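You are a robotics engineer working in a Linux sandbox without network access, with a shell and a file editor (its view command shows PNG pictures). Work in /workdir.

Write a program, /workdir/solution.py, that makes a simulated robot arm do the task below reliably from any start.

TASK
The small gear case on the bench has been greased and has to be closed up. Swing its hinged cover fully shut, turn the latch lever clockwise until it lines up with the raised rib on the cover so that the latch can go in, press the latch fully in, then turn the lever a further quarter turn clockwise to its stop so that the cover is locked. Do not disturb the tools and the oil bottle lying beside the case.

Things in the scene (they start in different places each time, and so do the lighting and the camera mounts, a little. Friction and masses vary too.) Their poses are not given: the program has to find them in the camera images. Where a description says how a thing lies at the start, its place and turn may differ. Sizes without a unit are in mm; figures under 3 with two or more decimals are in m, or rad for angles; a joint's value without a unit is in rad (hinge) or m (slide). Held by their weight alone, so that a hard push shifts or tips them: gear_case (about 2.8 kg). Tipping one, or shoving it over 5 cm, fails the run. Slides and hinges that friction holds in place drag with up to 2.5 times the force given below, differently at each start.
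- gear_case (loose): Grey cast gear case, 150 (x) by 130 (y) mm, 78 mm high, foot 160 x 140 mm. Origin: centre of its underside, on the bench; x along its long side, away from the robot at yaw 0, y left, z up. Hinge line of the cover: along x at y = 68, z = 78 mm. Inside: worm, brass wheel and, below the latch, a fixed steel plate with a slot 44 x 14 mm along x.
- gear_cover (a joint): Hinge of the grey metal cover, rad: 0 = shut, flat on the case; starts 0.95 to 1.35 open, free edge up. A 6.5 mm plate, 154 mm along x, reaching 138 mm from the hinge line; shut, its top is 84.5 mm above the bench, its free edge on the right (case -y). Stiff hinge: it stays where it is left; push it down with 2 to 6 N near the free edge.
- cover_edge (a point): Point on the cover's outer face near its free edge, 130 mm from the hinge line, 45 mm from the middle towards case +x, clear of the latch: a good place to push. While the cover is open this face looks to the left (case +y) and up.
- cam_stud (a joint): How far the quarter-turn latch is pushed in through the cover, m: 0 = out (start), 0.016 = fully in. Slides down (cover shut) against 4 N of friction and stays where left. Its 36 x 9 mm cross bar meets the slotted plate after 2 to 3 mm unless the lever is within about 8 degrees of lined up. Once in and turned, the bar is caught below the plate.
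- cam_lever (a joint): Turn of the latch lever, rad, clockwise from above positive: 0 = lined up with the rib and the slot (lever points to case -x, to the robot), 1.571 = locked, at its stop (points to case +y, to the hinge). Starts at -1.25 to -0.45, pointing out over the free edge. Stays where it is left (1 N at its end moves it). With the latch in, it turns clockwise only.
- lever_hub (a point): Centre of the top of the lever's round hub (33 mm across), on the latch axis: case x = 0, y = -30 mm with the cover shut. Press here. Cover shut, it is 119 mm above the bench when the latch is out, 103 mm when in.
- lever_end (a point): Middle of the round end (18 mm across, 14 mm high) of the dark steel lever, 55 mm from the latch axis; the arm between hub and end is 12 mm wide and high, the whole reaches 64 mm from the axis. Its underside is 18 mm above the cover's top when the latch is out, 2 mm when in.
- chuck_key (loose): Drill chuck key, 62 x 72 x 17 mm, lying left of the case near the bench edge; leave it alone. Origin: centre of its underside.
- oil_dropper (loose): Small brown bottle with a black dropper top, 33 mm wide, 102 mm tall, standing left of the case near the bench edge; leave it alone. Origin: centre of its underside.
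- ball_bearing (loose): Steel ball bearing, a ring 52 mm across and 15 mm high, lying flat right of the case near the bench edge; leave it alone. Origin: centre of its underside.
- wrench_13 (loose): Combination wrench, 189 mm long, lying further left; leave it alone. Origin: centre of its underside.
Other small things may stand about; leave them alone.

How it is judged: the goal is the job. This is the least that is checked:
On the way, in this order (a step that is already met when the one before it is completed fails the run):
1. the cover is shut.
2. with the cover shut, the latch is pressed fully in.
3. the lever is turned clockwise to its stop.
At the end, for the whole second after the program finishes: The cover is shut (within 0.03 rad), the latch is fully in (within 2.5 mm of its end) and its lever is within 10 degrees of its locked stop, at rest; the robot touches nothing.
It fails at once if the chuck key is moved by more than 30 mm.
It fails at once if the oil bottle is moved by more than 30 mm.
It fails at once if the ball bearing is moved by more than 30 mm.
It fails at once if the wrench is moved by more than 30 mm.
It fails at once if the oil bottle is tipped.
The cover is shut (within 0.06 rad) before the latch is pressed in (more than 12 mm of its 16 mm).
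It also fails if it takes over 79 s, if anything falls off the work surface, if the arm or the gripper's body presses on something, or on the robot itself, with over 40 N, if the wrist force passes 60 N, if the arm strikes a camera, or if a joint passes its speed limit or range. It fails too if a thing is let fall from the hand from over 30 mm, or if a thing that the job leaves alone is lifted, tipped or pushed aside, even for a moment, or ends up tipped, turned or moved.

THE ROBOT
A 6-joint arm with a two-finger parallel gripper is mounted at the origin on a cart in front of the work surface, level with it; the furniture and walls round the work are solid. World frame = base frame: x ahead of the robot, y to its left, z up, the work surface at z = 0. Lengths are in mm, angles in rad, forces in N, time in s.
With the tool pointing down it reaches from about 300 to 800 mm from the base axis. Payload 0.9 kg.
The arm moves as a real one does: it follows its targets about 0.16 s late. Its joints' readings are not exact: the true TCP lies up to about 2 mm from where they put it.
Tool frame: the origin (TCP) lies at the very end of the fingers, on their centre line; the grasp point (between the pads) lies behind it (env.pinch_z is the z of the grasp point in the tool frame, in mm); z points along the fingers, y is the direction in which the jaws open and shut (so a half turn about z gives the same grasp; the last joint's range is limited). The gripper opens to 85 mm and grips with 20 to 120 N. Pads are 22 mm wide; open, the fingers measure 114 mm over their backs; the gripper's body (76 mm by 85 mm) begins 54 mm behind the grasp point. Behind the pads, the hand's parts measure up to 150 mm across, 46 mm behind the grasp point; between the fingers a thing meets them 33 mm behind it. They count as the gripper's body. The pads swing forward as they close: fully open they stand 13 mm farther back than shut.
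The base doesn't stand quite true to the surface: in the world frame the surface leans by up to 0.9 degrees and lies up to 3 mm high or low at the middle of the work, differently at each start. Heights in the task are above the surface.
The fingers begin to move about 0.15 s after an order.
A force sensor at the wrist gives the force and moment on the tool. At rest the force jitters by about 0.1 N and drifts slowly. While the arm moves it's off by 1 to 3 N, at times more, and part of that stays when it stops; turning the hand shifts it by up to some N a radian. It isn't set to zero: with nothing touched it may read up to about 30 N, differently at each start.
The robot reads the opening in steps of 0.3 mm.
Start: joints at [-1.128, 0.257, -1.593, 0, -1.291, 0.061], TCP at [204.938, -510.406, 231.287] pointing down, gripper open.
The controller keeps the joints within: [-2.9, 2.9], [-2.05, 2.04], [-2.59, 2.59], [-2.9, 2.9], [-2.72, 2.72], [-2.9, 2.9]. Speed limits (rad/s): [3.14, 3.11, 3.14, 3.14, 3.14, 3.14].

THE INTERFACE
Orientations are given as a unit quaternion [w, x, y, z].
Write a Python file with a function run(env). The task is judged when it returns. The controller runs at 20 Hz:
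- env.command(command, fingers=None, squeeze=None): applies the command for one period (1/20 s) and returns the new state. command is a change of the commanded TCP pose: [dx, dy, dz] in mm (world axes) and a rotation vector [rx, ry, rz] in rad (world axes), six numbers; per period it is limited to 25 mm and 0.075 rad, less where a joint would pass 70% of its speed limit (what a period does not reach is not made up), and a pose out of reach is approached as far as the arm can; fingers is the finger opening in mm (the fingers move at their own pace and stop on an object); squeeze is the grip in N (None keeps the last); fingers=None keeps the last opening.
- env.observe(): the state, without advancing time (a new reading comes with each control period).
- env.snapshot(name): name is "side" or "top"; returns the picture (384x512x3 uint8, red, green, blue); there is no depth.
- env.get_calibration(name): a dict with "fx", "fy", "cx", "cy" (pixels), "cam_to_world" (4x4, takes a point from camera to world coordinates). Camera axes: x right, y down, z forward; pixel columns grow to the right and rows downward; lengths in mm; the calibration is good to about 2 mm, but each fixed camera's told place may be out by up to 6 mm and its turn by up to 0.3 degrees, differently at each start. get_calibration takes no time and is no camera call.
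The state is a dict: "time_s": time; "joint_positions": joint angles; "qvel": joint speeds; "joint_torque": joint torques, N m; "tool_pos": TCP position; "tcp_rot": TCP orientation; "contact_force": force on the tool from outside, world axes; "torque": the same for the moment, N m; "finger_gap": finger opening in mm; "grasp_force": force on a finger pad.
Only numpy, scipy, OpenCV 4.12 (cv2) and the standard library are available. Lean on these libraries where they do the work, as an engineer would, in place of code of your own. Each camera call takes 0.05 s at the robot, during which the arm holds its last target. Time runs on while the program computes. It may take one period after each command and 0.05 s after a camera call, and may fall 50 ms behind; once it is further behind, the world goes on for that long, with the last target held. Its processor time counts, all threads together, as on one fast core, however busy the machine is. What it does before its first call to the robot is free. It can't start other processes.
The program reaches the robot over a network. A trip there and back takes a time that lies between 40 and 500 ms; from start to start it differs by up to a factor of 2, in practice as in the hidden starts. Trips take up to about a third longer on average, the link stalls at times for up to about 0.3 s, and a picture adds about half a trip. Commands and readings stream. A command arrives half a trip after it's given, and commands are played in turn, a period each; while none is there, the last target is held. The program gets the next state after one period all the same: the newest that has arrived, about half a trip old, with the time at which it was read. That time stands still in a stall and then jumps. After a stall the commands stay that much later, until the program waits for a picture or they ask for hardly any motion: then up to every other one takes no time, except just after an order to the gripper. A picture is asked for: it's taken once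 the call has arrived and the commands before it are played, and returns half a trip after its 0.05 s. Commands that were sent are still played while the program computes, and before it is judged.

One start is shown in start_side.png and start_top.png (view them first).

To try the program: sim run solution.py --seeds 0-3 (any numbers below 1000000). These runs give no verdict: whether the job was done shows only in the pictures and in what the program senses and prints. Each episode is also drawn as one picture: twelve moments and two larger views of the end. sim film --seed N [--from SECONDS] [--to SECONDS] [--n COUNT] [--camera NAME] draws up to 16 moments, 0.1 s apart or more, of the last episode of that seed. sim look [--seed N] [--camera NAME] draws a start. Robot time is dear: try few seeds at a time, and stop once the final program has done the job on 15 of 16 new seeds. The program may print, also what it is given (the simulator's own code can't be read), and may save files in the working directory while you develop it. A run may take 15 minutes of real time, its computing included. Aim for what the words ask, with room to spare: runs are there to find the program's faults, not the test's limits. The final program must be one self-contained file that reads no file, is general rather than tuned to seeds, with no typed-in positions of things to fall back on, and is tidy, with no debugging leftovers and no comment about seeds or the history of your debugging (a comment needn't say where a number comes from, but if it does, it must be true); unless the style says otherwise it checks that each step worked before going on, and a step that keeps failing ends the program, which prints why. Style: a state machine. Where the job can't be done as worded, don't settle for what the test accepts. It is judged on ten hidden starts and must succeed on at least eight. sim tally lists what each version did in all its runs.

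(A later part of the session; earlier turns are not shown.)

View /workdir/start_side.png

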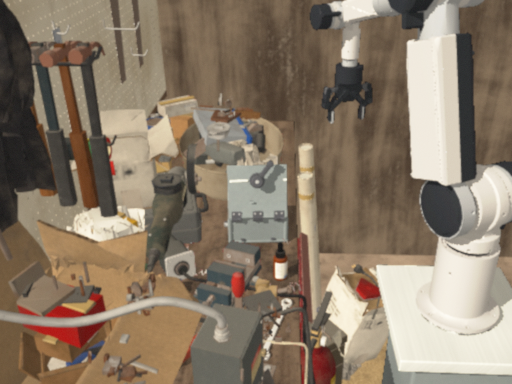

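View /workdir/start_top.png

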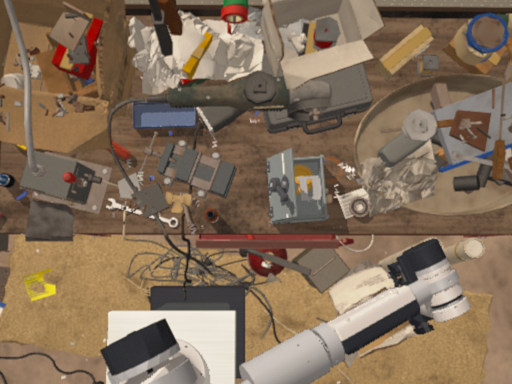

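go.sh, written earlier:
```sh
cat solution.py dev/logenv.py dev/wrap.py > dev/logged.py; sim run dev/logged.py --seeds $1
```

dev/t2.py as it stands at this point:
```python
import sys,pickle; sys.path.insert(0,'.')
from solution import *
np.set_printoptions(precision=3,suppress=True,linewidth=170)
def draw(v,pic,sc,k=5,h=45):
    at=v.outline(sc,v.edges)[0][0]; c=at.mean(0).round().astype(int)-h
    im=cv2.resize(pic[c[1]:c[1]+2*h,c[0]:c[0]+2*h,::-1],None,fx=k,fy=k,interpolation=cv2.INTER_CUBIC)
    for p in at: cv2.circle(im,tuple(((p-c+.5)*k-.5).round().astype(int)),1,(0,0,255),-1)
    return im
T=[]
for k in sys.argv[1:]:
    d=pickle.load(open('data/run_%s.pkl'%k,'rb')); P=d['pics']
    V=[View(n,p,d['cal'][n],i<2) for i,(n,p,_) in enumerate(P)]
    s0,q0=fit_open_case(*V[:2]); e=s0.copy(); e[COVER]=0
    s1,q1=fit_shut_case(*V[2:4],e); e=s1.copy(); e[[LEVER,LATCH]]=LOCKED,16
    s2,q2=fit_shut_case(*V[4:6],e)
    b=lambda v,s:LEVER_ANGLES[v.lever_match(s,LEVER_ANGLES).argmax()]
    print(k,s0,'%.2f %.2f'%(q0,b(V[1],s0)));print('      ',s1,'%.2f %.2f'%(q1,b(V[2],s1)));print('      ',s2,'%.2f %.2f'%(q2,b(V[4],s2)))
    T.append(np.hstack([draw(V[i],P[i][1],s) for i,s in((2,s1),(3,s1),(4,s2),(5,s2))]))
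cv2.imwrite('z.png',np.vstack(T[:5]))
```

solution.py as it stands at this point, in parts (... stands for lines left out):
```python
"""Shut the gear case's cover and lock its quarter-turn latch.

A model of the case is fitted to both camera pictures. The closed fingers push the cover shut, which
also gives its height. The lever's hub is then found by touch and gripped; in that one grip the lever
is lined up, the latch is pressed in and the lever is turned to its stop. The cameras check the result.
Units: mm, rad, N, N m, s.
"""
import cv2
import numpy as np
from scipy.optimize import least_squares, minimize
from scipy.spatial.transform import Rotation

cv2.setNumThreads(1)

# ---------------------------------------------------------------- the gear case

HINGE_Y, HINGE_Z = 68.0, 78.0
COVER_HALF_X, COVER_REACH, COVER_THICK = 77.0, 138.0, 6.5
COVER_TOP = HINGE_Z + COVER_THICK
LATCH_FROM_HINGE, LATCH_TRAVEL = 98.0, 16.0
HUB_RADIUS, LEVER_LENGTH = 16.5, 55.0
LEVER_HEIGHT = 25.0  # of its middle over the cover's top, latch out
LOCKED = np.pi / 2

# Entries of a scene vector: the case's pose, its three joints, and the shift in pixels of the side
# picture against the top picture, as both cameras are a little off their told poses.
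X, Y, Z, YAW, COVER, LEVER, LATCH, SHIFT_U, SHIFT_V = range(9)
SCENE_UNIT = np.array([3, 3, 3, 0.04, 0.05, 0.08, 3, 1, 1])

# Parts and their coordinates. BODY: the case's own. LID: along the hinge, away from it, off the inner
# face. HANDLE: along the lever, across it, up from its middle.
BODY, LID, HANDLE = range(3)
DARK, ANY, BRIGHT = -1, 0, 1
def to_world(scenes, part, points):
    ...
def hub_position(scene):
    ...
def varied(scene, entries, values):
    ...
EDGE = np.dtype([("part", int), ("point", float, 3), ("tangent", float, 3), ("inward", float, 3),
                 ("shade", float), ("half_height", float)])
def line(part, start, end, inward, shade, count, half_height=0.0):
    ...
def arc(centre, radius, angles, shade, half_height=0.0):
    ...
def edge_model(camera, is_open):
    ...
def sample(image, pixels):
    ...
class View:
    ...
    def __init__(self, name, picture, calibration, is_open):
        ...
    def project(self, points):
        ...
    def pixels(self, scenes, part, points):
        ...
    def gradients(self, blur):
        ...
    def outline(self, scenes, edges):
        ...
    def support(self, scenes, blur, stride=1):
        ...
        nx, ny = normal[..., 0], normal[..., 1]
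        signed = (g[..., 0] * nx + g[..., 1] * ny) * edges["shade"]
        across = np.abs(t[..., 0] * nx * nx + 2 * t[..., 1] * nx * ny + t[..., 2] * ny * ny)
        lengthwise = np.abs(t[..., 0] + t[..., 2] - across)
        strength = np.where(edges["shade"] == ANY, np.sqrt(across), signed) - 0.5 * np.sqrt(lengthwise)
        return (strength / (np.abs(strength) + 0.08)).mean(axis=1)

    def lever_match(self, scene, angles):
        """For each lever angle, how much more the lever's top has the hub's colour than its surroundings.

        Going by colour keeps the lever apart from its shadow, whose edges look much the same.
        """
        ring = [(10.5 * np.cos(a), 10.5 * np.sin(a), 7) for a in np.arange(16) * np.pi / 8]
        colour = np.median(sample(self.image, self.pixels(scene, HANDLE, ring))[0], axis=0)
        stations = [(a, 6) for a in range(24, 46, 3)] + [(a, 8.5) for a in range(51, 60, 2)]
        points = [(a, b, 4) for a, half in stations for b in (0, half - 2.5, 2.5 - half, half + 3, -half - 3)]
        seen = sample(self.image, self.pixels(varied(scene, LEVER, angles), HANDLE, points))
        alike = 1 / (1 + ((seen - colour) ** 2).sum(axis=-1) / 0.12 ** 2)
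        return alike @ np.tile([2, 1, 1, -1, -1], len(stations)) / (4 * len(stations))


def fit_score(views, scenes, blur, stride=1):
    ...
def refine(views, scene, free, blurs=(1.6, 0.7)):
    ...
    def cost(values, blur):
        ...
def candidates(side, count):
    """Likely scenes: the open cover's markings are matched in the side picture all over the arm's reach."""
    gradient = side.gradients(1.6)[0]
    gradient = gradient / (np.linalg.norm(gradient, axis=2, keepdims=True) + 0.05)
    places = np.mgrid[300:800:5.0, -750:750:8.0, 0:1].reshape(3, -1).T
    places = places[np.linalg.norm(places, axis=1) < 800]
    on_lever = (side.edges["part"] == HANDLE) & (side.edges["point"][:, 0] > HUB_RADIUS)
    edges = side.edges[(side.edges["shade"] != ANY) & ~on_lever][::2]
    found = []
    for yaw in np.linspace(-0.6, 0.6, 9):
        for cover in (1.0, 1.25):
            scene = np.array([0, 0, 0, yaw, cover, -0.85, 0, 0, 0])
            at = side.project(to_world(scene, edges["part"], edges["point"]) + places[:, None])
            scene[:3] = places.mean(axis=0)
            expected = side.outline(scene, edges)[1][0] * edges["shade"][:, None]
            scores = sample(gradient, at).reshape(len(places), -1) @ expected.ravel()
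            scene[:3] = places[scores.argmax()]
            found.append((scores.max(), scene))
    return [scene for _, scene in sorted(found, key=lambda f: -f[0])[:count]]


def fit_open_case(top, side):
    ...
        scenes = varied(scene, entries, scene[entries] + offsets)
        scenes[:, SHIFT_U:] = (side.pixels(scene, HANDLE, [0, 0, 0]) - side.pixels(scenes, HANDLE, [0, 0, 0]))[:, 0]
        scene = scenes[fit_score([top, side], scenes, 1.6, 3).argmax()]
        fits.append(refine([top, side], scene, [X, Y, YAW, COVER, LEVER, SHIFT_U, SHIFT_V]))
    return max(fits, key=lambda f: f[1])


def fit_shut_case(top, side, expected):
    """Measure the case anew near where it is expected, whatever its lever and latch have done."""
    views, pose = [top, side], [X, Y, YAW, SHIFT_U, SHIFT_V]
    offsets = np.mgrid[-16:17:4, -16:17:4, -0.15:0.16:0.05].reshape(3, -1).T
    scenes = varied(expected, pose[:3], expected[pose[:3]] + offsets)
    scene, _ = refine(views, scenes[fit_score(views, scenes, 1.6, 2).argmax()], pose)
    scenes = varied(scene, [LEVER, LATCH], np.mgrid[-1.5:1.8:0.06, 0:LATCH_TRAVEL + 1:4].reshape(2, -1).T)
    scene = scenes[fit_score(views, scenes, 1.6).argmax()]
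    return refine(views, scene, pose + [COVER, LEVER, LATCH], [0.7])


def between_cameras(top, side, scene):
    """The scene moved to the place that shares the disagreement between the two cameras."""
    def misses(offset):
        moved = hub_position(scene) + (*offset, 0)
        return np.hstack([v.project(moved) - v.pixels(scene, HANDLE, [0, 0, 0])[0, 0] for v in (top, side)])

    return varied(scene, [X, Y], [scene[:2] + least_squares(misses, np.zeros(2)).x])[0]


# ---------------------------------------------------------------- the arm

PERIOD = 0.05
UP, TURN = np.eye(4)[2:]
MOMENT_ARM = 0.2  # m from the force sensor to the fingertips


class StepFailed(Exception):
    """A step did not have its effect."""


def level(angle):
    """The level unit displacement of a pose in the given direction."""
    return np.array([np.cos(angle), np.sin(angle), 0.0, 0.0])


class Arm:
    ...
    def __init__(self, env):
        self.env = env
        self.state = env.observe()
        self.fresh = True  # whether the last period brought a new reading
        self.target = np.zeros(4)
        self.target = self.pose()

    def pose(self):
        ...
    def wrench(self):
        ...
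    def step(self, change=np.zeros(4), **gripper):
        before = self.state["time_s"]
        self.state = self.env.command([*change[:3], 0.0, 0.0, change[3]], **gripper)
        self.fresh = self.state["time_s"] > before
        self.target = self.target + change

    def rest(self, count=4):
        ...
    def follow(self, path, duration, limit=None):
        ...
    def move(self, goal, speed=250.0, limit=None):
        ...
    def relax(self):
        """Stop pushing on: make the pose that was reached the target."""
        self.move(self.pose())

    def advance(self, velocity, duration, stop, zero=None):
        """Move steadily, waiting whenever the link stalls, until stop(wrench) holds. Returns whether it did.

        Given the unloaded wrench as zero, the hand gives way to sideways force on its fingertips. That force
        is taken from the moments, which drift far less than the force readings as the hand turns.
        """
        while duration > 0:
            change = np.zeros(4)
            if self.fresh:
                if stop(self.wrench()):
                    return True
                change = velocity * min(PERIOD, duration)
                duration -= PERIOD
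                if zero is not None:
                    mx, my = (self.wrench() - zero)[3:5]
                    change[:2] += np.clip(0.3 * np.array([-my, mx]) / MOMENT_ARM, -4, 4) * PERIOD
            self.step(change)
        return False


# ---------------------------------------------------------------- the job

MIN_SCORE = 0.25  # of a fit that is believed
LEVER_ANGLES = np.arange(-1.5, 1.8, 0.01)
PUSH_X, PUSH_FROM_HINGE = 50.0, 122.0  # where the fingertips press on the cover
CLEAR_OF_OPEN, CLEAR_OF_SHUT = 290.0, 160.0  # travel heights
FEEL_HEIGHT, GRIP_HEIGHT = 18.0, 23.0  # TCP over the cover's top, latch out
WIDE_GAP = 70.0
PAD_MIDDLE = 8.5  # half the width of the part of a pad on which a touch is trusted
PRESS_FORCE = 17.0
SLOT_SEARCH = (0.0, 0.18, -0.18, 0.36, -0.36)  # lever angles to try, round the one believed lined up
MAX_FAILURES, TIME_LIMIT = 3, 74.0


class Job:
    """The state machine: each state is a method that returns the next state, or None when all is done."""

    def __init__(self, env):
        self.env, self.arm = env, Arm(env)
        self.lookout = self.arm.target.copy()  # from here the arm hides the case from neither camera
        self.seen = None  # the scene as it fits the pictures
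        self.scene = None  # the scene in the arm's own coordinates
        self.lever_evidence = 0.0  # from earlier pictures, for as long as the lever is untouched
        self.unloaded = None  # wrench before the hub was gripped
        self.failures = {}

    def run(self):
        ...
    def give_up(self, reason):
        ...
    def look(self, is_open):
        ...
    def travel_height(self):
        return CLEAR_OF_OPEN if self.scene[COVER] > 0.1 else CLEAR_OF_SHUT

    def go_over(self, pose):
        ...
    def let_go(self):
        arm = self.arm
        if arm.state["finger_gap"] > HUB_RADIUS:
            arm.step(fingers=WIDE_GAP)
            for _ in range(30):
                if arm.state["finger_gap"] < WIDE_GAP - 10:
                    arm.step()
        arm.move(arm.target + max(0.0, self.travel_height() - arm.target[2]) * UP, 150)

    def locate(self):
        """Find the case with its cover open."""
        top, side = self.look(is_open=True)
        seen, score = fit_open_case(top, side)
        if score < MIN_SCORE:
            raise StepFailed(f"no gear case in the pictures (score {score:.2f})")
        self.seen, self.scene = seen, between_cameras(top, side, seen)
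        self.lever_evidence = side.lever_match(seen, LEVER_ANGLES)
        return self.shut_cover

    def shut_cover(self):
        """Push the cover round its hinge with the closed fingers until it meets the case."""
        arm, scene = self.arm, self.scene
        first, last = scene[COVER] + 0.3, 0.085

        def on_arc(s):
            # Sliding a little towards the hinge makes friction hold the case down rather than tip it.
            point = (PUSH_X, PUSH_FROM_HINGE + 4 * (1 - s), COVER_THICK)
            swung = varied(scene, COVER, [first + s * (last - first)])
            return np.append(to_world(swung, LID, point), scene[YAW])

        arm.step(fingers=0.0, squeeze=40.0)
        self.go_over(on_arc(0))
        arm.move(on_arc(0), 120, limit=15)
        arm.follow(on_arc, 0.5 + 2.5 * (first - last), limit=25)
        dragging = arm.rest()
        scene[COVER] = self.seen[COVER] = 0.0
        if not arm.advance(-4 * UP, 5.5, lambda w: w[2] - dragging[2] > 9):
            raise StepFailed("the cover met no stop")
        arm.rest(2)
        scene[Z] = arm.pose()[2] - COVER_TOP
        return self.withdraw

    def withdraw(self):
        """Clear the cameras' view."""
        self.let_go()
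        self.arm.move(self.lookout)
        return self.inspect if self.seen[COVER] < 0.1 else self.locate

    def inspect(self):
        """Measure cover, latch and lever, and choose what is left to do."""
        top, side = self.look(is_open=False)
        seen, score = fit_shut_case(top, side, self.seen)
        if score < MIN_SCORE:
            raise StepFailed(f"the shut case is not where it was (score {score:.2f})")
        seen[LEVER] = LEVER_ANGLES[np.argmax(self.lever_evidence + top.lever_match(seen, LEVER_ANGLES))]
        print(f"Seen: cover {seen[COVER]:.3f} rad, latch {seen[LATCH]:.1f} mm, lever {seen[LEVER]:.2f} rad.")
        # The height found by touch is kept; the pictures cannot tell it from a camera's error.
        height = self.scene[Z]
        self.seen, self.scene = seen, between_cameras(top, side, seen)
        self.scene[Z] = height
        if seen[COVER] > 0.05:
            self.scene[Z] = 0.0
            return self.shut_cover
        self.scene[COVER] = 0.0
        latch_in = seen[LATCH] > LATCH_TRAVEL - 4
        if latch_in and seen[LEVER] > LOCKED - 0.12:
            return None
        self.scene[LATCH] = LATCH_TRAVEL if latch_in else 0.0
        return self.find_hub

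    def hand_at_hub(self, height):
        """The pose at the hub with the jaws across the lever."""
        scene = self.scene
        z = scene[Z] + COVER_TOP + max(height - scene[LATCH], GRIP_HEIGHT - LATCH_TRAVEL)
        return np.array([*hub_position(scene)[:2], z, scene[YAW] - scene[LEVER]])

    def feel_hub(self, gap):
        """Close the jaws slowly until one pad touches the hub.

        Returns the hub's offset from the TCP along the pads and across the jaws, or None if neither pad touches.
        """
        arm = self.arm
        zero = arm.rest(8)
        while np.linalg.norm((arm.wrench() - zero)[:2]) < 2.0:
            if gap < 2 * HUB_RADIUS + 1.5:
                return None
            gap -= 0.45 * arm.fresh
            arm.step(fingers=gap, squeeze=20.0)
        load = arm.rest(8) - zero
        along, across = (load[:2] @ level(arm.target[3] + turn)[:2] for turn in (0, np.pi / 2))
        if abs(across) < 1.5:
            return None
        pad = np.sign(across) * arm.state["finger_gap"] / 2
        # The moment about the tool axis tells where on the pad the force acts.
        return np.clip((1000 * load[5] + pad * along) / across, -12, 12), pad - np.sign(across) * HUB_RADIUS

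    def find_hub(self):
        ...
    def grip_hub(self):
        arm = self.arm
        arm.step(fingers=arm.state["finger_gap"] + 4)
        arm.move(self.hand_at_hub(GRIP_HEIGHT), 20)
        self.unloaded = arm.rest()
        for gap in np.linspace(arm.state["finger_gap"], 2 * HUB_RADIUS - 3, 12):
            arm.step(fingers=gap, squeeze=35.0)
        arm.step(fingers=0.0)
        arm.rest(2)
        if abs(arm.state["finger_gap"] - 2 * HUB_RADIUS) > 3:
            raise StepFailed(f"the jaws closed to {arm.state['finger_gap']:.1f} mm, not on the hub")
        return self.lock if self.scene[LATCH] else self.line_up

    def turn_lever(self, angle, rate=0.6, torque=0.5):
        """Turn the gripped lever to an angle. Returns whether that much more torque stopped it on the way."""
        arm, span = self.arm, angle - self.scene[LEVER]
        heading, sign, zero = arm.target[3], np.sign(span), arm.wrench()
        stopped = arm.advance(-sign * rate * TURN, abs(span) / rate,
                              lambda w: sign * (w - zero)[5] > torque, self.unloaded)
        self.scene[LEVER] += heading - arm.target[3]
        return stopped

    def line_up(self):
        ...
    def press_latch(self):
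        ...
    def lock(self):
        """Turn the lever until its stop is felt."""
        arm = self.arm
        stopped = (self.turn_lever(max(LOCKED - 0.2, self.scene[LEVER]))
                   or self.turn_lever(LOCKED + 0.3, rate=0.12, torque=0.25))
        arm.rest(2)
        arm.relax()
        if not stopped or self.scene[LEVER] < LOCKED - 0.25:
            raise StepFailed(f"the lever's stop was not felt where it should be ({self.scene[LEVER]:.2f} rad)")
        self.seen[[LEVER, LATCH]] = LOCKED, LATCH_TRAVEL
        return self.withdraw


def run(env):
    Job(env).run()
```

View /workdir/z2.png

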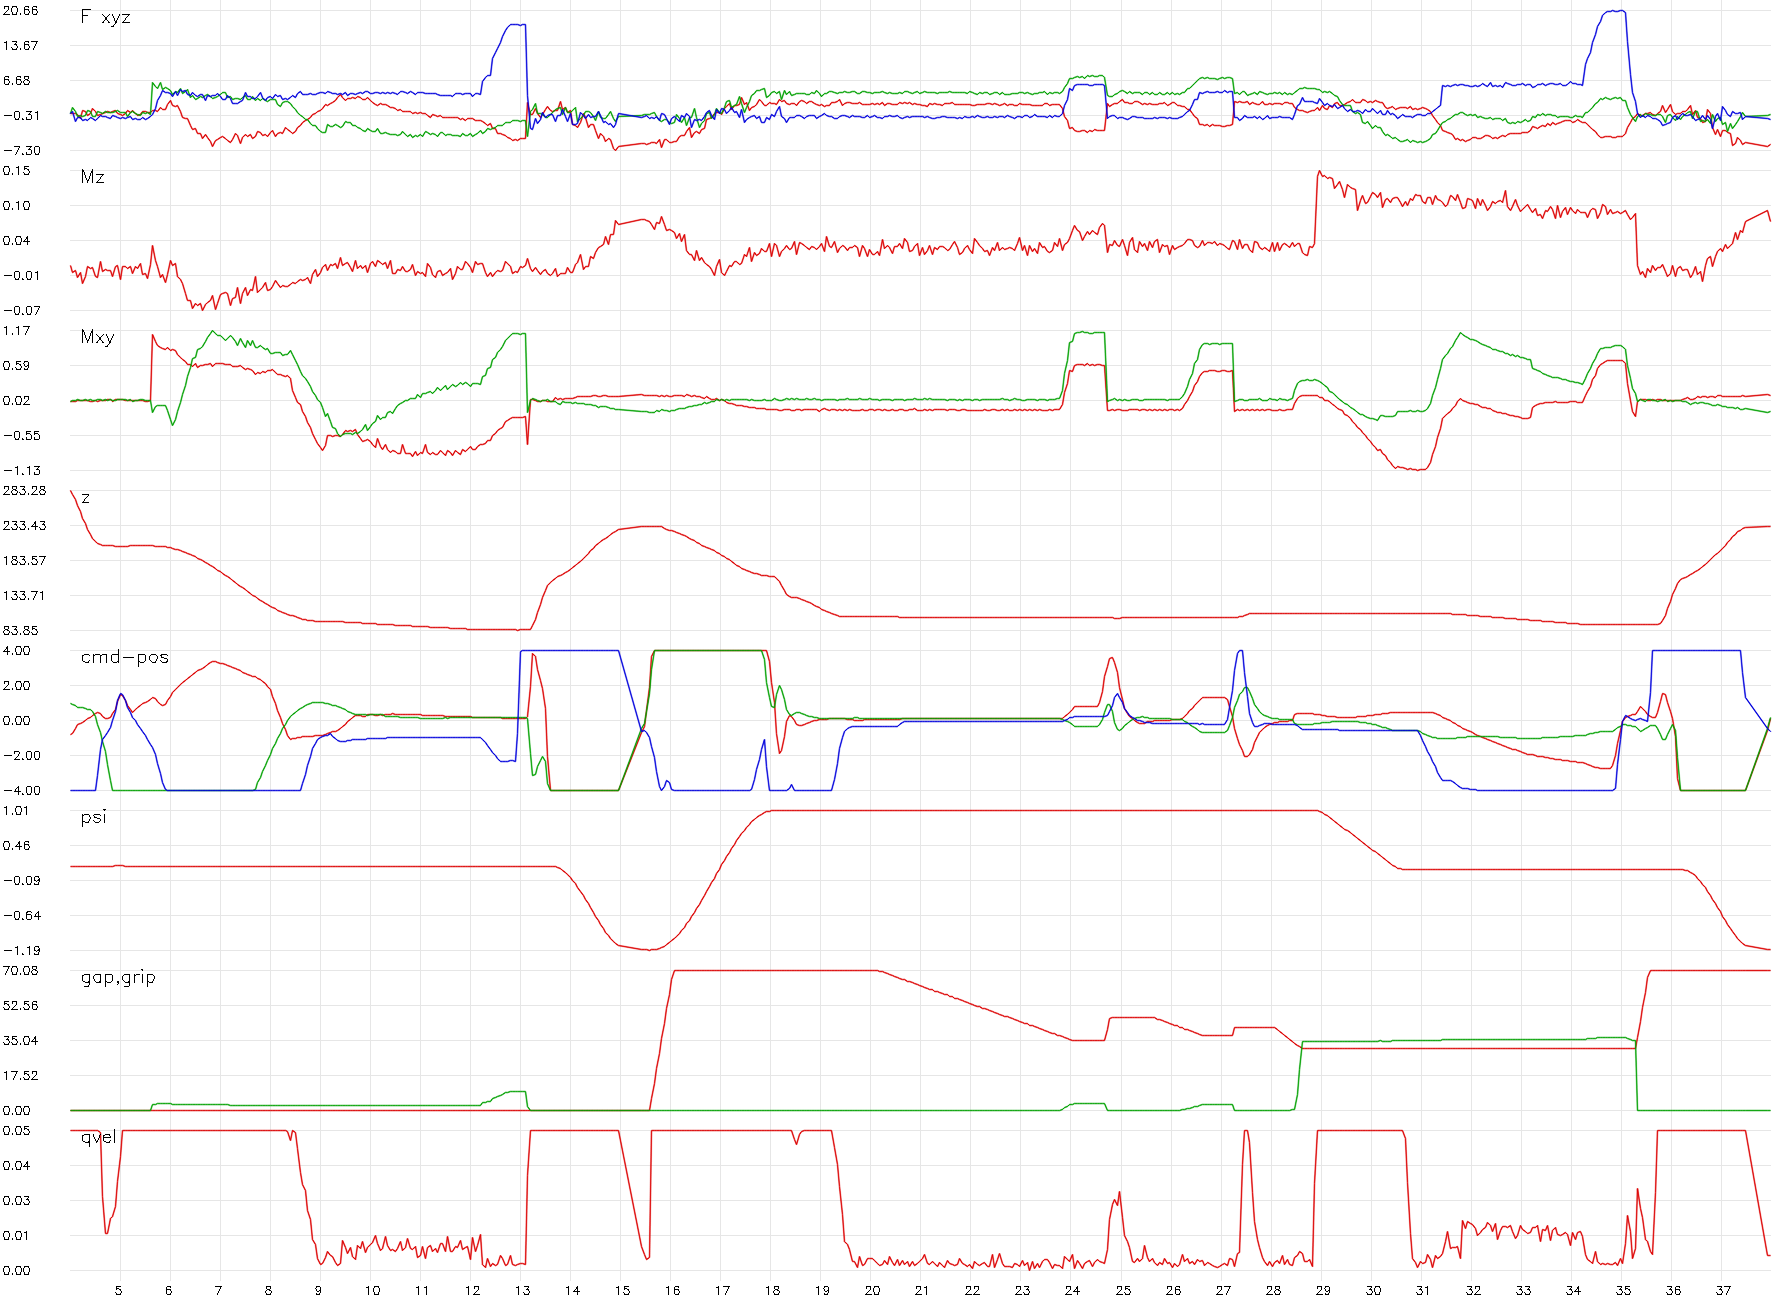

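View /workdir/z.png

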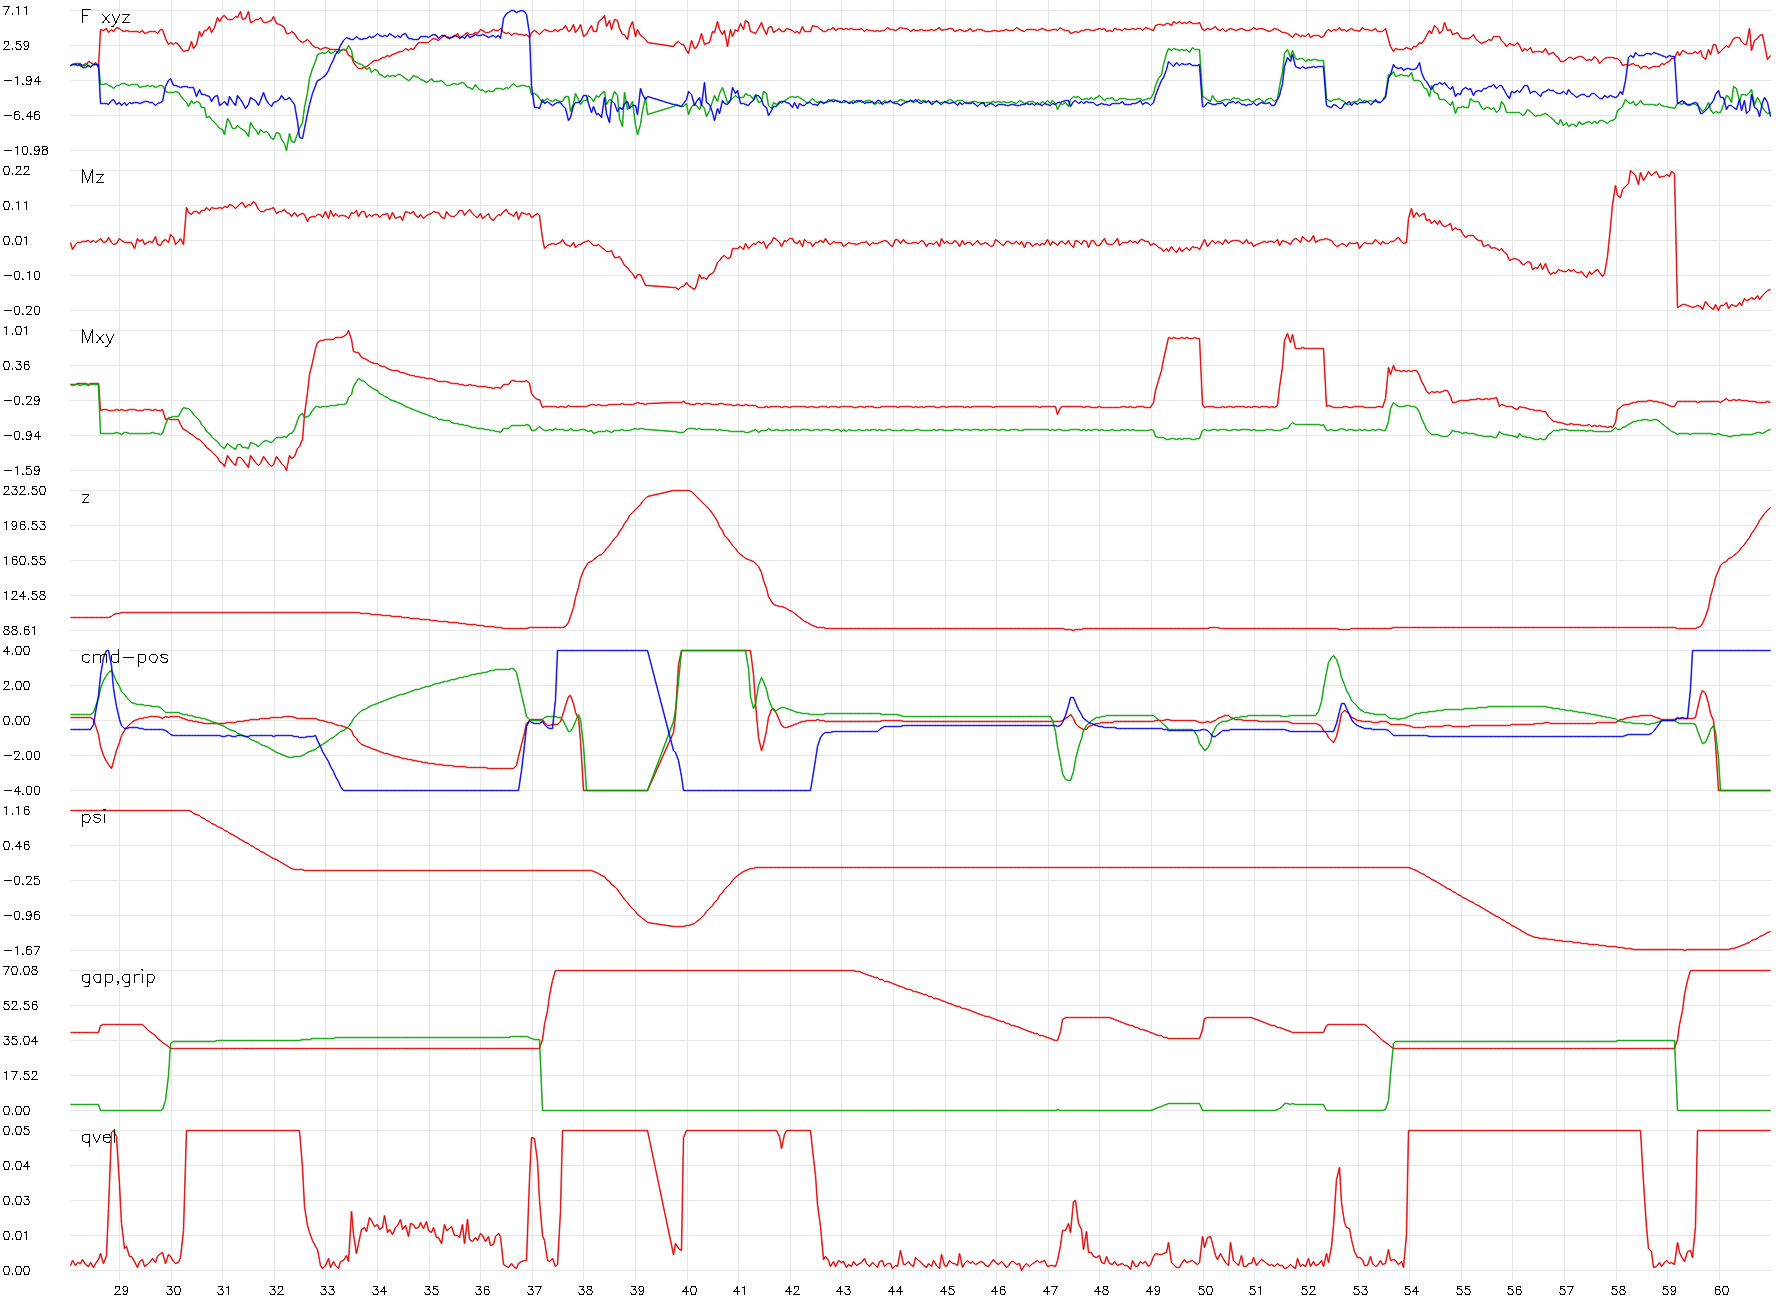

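```bash
cd /workdir; python3 - <<'E'
s=open('solution.py').read()
def rep(a,b):
    global s
    assert s.count(a)==1,a
    s=s.replace(a,b)
def between(a,b,new):
    global s
    i=s.index(a); j=s.index(b,i); s=s[:i]+new+s[j:]
rep('''LOCKED = np.pi / 2
''','''LOCKED = np.pi / 2
LEVER_ANGLES = np.arange(-1.5, 1.8, 0.01)
''')
rep('''LEVER_ANGLES = np.arange(-1.5, 1.8, 0.01)
PUSH_X, PUSH_FROM_HINGE = 50.0, 122.0  # where the fingertips press on the cover
''','''AJAR = 0.08  # the least cover angle that the cameras can tell from shut
PUSH_X, PUSH_FIRST, PUSH_LAST = 45.0, 132.0, 121.0  # fingertips on the cover: along the hinge, and from it
''')
rep('''    def lever_match(self, scene, angles):
        """For each lever angle, how much more the lever's top has the hub's colour than its surroundings.
''','''    def lever_match(self, scene):
        """For each of LEVER_ANGLES, how much more the lever has the hub's colour than its surroundings do.
''')
rep('varied(scene, LEVER, angles)','varied(scene, LEVER, LEVER_ANGLES)')
rep('for cover in (1.0, 1.25):','for cover in (0.5, 1.0, 1.25):')
between('def fit_shut_case','def between_cameras','''def fit_shut_case(top, side, expected, latch_depths, lever_evidence):
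    """Measure the case anew near where it is expected. Returns the scene and its score.

    The latch is put at the best fitting of the given depths; lever_evidence is from earlier pictures.
    """
    views, pose = [top, side], [X, Y, YAW, SHIFT_U, SHIFT_V]
    offsets = np.mgrid[-24:25:6, -42:25:6, -0.3:0.31:0.06].reshape(3, -1).T
    scenes = varied(expected, pose[:3], expected[pose[:3]] + offsets)
    scene, _ = refine(views, scenes[fit_score(views, scenes, 1.6, 2).argmax()], pose)
    fits = []
    for scene in varied(scene, LATCH, latch_depths):
        scene[LEVER] = LEVER_ANGLES[np.argmax(lever_evidence + top.lever_match(scene))]
        fits.append(refine(views, scene, pose + [COVER], [0.7]))
    return max(fits, key=lambda f: f[1])


''')
rep('''def level(angle):''','''class OutOfTime(Exception):
    """The time for the job is used up."""


def level(angle):''')
rep('''        self.target = np.zeros(4)
''','''        self.deadline = np.inf
        self.target = np.zeros(4)
''')
rep('''        before = self.state["time_s"]
''','''        before = self.state["time_s"]
        if before > self.deadline:
            raise OutOfTime
''')
rep('np.clip(0.3 * np.array([-my, mx]) / MOMENT_ARM, -4, 4)','np.clip(GIVE * np.array([-my, mx]) / MOMENT_ARM, -4, 4)')
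rep('''fingertips

''','''fingertips
GIVE = 0.45  # mm/s per N at which the hand yields sideways

''')
rep('PRESS_FORCE = 17.0','GRIP_FORCE, PRESS_FORCE = 50.0, 18.0')
rep('squeeze=35.0','squeeze=GRIP_FORCE')
rep('MAX_FAILURES, TIME_LIMIT = 3, 74.0','MAX_FAILURES, DEADLINE = 3, 74.0')
between('        self.unloaded = None','    def look(','''        self.latch_depths = [0.0]  # at which the latch may be
        self.unloaded = None  # wrench before the hub was gripped

    def run(self):
        self.arm.deadline = DEADLINE
        state, failures = self.locate, Counter()
        while state:
            name = state.__name__
            try:
                state = state()
            except OutOfTime:
                return self.give_up(f"time ran out in {name}")
            except StepFailed as failure:
                print(f"{name} failed: {failure}.")
                failures[name] += 1
                if failures[name] == MAX_FAILURES:
                    return self.give_up(f"{name} keeps failing")
                state = self.locate if self.scene is None else self.withdraw
        print("Done: the cover is shut and locked.")

    def give_up(self, reason):
        print(f"Giving up: {reason}.")
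        self.arm.deadline = np.inf
        if self.scene is not None:
            self.let_go()

''')
rep('import cv2\n','from collections import Counter\n\nimport cv2\n')
rep('self.scene[COVER] > 0.1','self.scene[COVER] > AJAR')
rep('self.seen[COVER] < 0.1','self.seen[COVER] < AJAR')
rep('side.lever_match(seen, LEVER_ANGLES)','side.lever_match(seen)')
rep('PUSH_FROM_HINGE + 4 * (1 - s)','PUSH_FIRST + s * (PUSH_LAST - PUSH_FIRST)')
rep('0.5 + 2.5 * (first - last)','0.5 + 3.0 * (first - last)')
rep('-4 * UP, 5.5,','-4 * UP, 6.5,')
between('        seen, score = fit_shut_case','    def hand_at_hub','''        seen, score = fit_shut_case(top, side, self.seen, self.latch_depths, self.lever_evidence)
        if score < MIN_SCORE:
            raise StepFailed(f"the shut case is not where it was (score {score:.2f})")
        print(f"Seen: cover {seen[COVER]:.2f} rad, latch {'in' if seen[LATCH] else 'out'}, "
              f"lever {seen[LEVER]:.2f} rad.")
        touched_height = self.scene[Z]
        self.seen, self.scene = seen, between_cameras(top, side, seen)
        if seen[COVER] > AJAR:
            self.shut_attempts += 1
            return self.shut_cover
        self.scene[[Z, COVER]] = touched_height, 0.0
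        return None if seen[LATCH] and seen[LEVER] > LOCKED - 0.12 else self.find_hub

''')
rep('''            self.shut_attempts += 1
            return self.shut_cover
''','''            raise StepFailed("the cover is not shut")
''')
between('    def turn_lever','def run(env)','''    def turn_lever(self, angle, rate=0.5, torque=0.4):
        """Turn the gripped lever to an angle. Returns whether that much more torque stopped it on the way."""
        arm, span = self.arm, angle - self.scene[LEVER]
        heading, sign, zero = arm.target[3], np.sign(span), arm.wrench()
        stopped = arm.advance(-sign * rate * TURN, abs(span) / rate,
                              lambda w: sign * (w - zero)[5] > torque, self.unloaded)
        self.scene[LEVER] += heading - arm.target[3]
        return stopped

    def line_up(self):
        """Turn the lever into line with the rib."""
        if self.turn_lever(0.0):
            arm = self.arm
            arm.relax()
            raise StepFailed("the lever jams before it is lined up")
        return self.press_latch

    def press_latch(self):
        """Press the latch to its end; if its bar lands on the plate, try lever angles to either side."""
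        arm, out = self.arm, self.arm.pose()[2]
        self.latch_depths = [0.0, LATCH_TRAVEL]
        for angle in SLOT_SEARCH:
            self.turn_lever(angle)
            arm.rest(2)
            # The arm yields under load, so the target has to go well beyond the latch's travel.
            stopped = arm.advance(-6 * UP, (LATCH_TRAVEL + 12) / 6,
                                  lambda w: (w - self.unloaded)[2] > PRESS_FORCE, self.unloaded)
            arm.rest(2)
            depth = out - arm.pose()[2]
            if not stopped or depth > LATCH_TRAVEL + 3:
                arm.relax()
                raise StepFailed("the hub slips in the grip")
            if depth > LATCH_TRAVEL - 2:
                self.scene[[LEVER, LATCH]] = 0.0, LATCH_TRAVEL
                return self.lock
            print(f"The latch stopped after {depth:.1f} mm.")
            arm.move(np.array([*arm.pose()[:2], out, arm.target[3]]), 15)
        raise StepFailed("the latch does not go in")

    def lock(self):
        """Turn the lever until its stop is felt. The pressing force stays on: it steadies the case."""
        arm = self.arm
        stopped = (self.turn_lever(max(LOCKED - 0.2, self.scene[LEVER]))
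                   or self.turn_lever(LOCKED + 0.25, rate=0.12, torque=0.15))
        arm.rest(2)
        arm.relax()
        self.seen[[LEVER, LATCH]] = self.scene[[LEVER, LATCH]]
        if not stopped or self.scene[LEVER] < LOCKED - 0.25:
            raise StepFailed(f"no stop was felt where it should be (lever at {self.scene[LEVER]:.2f} rad)")
        return self.withdraw


''')
rep('''            arm = self.arm
            arm.relax()
            raise StepFailed("the lever jams''','''            self.arm.relax()
            raise StepFailed("the lever jams''')
rep('''        stopped = (self.turn_lever(max(LOCKED - 0.2, self.scene[LEVER]))
''','''        stopped = (self.turn_lever(max(LOCKED - 0.2, self.scene[LEVER] + 0.05))
''')
open('solution.py','w').write(s)
E
cat > dev/t2.py <<'E'
import sys,pickle,glob,time; sys.path.insert(0,'.')
from solution import *
np.set_printoptions(precision=3,suppress=True,linewidth=170)
def draw(v,pic,sc,k=3,h=45):
    at=v.outline(sc,v.edges)[0][0]; c=at.mean(0).round().astype(int)-h
    im=cv2.resize(pic[c[1]:c[1]+2*h,c[0]:c[0]+2*h,::-1],None,fx=k,fy=k,interpolation=cv2.INTER_CUBIC)
    return im
T=[]
for k in sys.argv[1:]:
    d=pickle.load(open('data/run_%s.pkl'%k,'rb')); P=d['pics']
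    V=[View(n,p,d['cal'][n],i<2) for i,(n,p,_) in enumerate(P)]
    s,q=fit_open_case(*V[:2]); print(k,s,'%.2f %.2f'%(q,LEVER_ANGLES[V[1].lever_match(s).argmax()])); s[COVER]=0
    for i in range(2,len(P),2):
        qs=[fit_shut_case(*V[i:i+2],s,[l],0)[1] for l in (0.,16.)]
        s,q=fit_shut_case(*V[i:i+2],s,[0.,16.],0); print('      ',s,np.array(qs))
    T.append(np.hstack([draw(V[i],P[i][1],s) for i in (-2,-1)]))
while len(T)%3: T.append(T[0]*0)
cv2.imwrite('z.png',np.vstack([np.hstack(T[i:i+3]) for i in range(0,len(T),3)]))
E
python3 dev/t2.py f47eb9 69944c f6c246 47caed 515f13; sh dev/go.sh 8; sh dev/go.sh 11;  python3 dev/plot.py 515f13 4 61
```

View /workdir/z.png

```text
f47eb9 [ 471.652 -270.034    0.       0.131    1.101   -0.954    0.      -0.938   -1.144] 0.45 -0.93
       [ 470.371 -266.928    0.       0.136    0.014   -1.02    16.      -1.259   -1.205] [0.41  0.411]
       [ 469.753 -267.465    0.       0.131    0.01     1.62    16.      -1.103   -0.984] [0.448 0.501]
69944c [ 448.37  -286.293    0.       0.131    1.342   -0.947    0.       0.299   -2.531] 0.42 -0.96
       [ 447.33  -288.004    0.       0.068    0.032   -0.96     0.       0.43    -1.459] [0.514 0.466]
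       [ 447.731 -288.068    0.       0.072    0.03    -0.01    16.       0.562   -1.428] [0.444 0.595]
       [ 447.992 -288.674    0.       0.058    0.029    1.59    16.       0.617   -1.339] [0.464 0.576]
f6c246 [ 472.199 -274.324    0.      -0.111    1.368   -0.843    0.       0.577    3.692] 0.40 -0.88
       [ 471.851 -270.342    0.      -0.133    0.044   -0.88     0.      -0.039    5.352] [0.497 0.434]
       [ 472.628 -270.691    0.      -0.126    0.035    0.04    16.       0.314    5.356] [0.45  0.603]
       [ 473.07  -270.765    0.      -0.142    0.03     1.55    16.       0.639    5.27 ] [0.462 0.588]
47caed [ 464.044 -271.51     0.       0.049    1.166   -0.569    0.      -0.463    1.432] 0.41 -0.57
       [ 465.062 -270.513    0.       0.036    0.023   -0.61     0.      -0.813    2.176] [0.454 0.446]
       [ 465.252 -270.299    0.       0.035    0.013   -0.03    16.      -0.476    2.266] [0.421 0.52 ]
       [ 465.499 -270.55     0.       0.028    0.012    1.59    16.      -0.445    2.306] [0.424 0.505]
515f13 [ 472.889 -325.013    0.      -0.053    1.022   -1.151    0.      -7.079    0.188] 0.48 -1.19
       [ 472.88  -321.505    0.      -0.066    0.027   -1.24     0.      -6.932    0.821] [0.455 0.432]
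       [ 473.783 -322.155    0.      -0.059    0.032   -0.07    16.      -7.214    1.213] [0.454 0.519]
       [ 473.946 -322.788    0.      -0.114    0.034    1.63    16.      -7.14     1.108] [0.435 0.502]
seed 8: ran (72.53 s, 3.22 s of it while the program computed)
  peaks (forces smoothed over 0.04 s; joint_speed as a share of its limit): {'wrist_N': 18.53, 'joint_speed': 0.32}
  printed:
        0.0 locate      [ 448.107 -288.326    0.       0.131    1.342   -0.947    0.   ] [ 204.824 -510.123  230.742   -1.189]
       15.1 shut_cover  [ 448.107 -288.326   -0.619    0.131    0.      -0.947    0.   ] [ 499.572 -334.334   83.881    0.131]
    Seen: cover 0.02 rad, latch out, lever -0.96 rad.
       17.1 inspect     [ 447.184 -286.378   -0.619    0.1      0.      -0.96     0.   ] [ 218.499 -500.838  227.033   -1.123]
       26.1 feel_hub    None 
       28.5 feel_hub    (np.float64(5.101770250798712), np.float64(3.075499999999998)) 
       30.9 feel_hub    (np.float64(-0.94182431056902), np.float64(2.910999999999998)) 
       30.9 find_hub    [ 448.672 -282.304   -0.619    0.1      0.      -0.96     0.   ] [ 454.448 -313.365  102.534    1.06 ]
    grip_hub failed: the jaws closed to 29.9 mm, not on the hub.
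    Seen: cover 0.02 rad, latch out, lever -0.96 rad.
       36.0 inspect     [ 447.287 -286.462   -0.619    0.101    0.      -0.96     0.   ] [ 208.868 -506.595  232.479   -1.147]
       45.0 feel_hub    None 
       47.3 feel_hub    (np.float64(5.614933566537258), np.float64(3.075499999999998)) 
       49.7 feel_hub    (np.float64(-1.216709234708726), np.float64(2.910999999999998)) 
       49.7 find_hub    [ 448.979 -282.085   -0.619    0.101    0.      -0.96     0.   ] [ 454.877 -313.019  102.531    1.062]
    grip_hub failed: the jaws closed to 29.9 mm, not on the hub.
    Seen: cover 0.02 rad, latch out, lever -0.96 rad.
       54.9 inspect     [ 447.33  -286.565   -0.619    0.103    0.      -0.96     0.   ] [ 208.668 -506.746  232.539   -1.149]
       63.8 feel_hub    None 
       66.2 feel_hub    (np.float64(4.251806877766454), np.float64(3.075499999999998)) 
       68.6 feel_hub    (np.float64(-0.20934634735933805), np.float64(2.910999999999998)) 
       68.6 find_hub    [ 448.762 -282.783   -0.619    0.103    0.      -0.96     0.   ] [ 454.493 -314.087  102.51     1.063]
    grip_hub failed: the jaws closed to 29.9 mm, not on the hub.
    Giving up: grip_hub keeps failing.
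    key 69944c
seed 8 drawn, picture: /workdir/pics/film_20_8.png
1 run
seed 11: ran (72.51 s, 2.28 s of it while the program computed)
  peaks (forces smoothed over 0.04 s; joint_speed as a share of its limit): {'wrist_N': 16.83, 'joint_speed': 0.33}
  printed:
        0.0 locate      [ 480.678 -324.229    0.      -0.053    1.022   -1.151    0.   ] [ 204.823 -510.116  230.733   -1.189]
       13.4 shut_cover  [ 480.678 -324.229   -1.655   -0.053    0.      -1.151    0.   ] [ 522.998 -378.932   82.845   -0.053]
    Seen: cover 0.03 rad, latch out, lever -1.23 rad.
       15.4 inspect     [ 480.841 -320.211   -1.655   -0.054    0.      -1.23     0.   ] [ 222.606 -502.592  226.622   -1.125]
       24.6 feel_hub    None 
       27.2 feel_hub    (np.float64(0.24833507274231484), np.float64(2.253)) 
       29.6 feel_hub    (np.float64(-0.15570025212658611), np.float64(2.746500000000001)) 
       29.6 find_hub    [ 481.42  -320.318   -1.655   -0.054    0.      -1.23     0.   ] [ 482.656 -351.447  101.247    1.176]
    grip_hub failed: the jaws closed to 29.9 mm, not on the hub.
    Seen: cover 0.03 rad, latch out, lever -1.25 rad.
       34.9 inspect     [ 481.372 -320.431   -1.655   -0.054    0.      -1.25     0.   ] [ 209.053 -507.033  230.544   -1.147]
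       44.0 feel_hub    None 
       46.6 feel_hub    (np.float64(0.1543182412217645), np.float64(2.0884999999999962)) 
       49.1 feel_hub    (np.float64(1.0659968845090508), np.float64(2.746500000000001)) 
       49.1 find_hub    [ 482.101 -320.348   -1.655   -0.054    0.      -1.25     0.   ] [ 483.076 -352.133  101.366    1.196]
    grip_hub failed: the jaws closed to 29.9 mm, not on the hub.
    Seen: cover 0.03 rad, latch out, lever -1.26 rad.
       54.3 inspect     [ 481.769 -320.059   -1.655   -0.057    0.      -1.26     0.   ] [ 209.024 -507.064  230.505   -1.147]
       63.5 feel_hub    None 
       66.2 feel_hub    (np.float64(-0.37742088677896524), np.float64(1.5949999999999989)) 
       68.5 feel_hub    (np.float64(-0.4402017872263028), np.float64(2.910999999999998)) 
       68.5 find_hub    [ 482.677 -321.037   -1.655   -0.057    0.      -1.26     0.   ] [ 484.084 -351.952  101.419    1.204]
    grip_hub failed: the jaws closed to 29.9 mm, not on the hub.
    Giving up: grip_hub keeps failing.
    key 515f13
seed 11 drawn, picture: /workdir/pics/film_21_11.png
1 run
```

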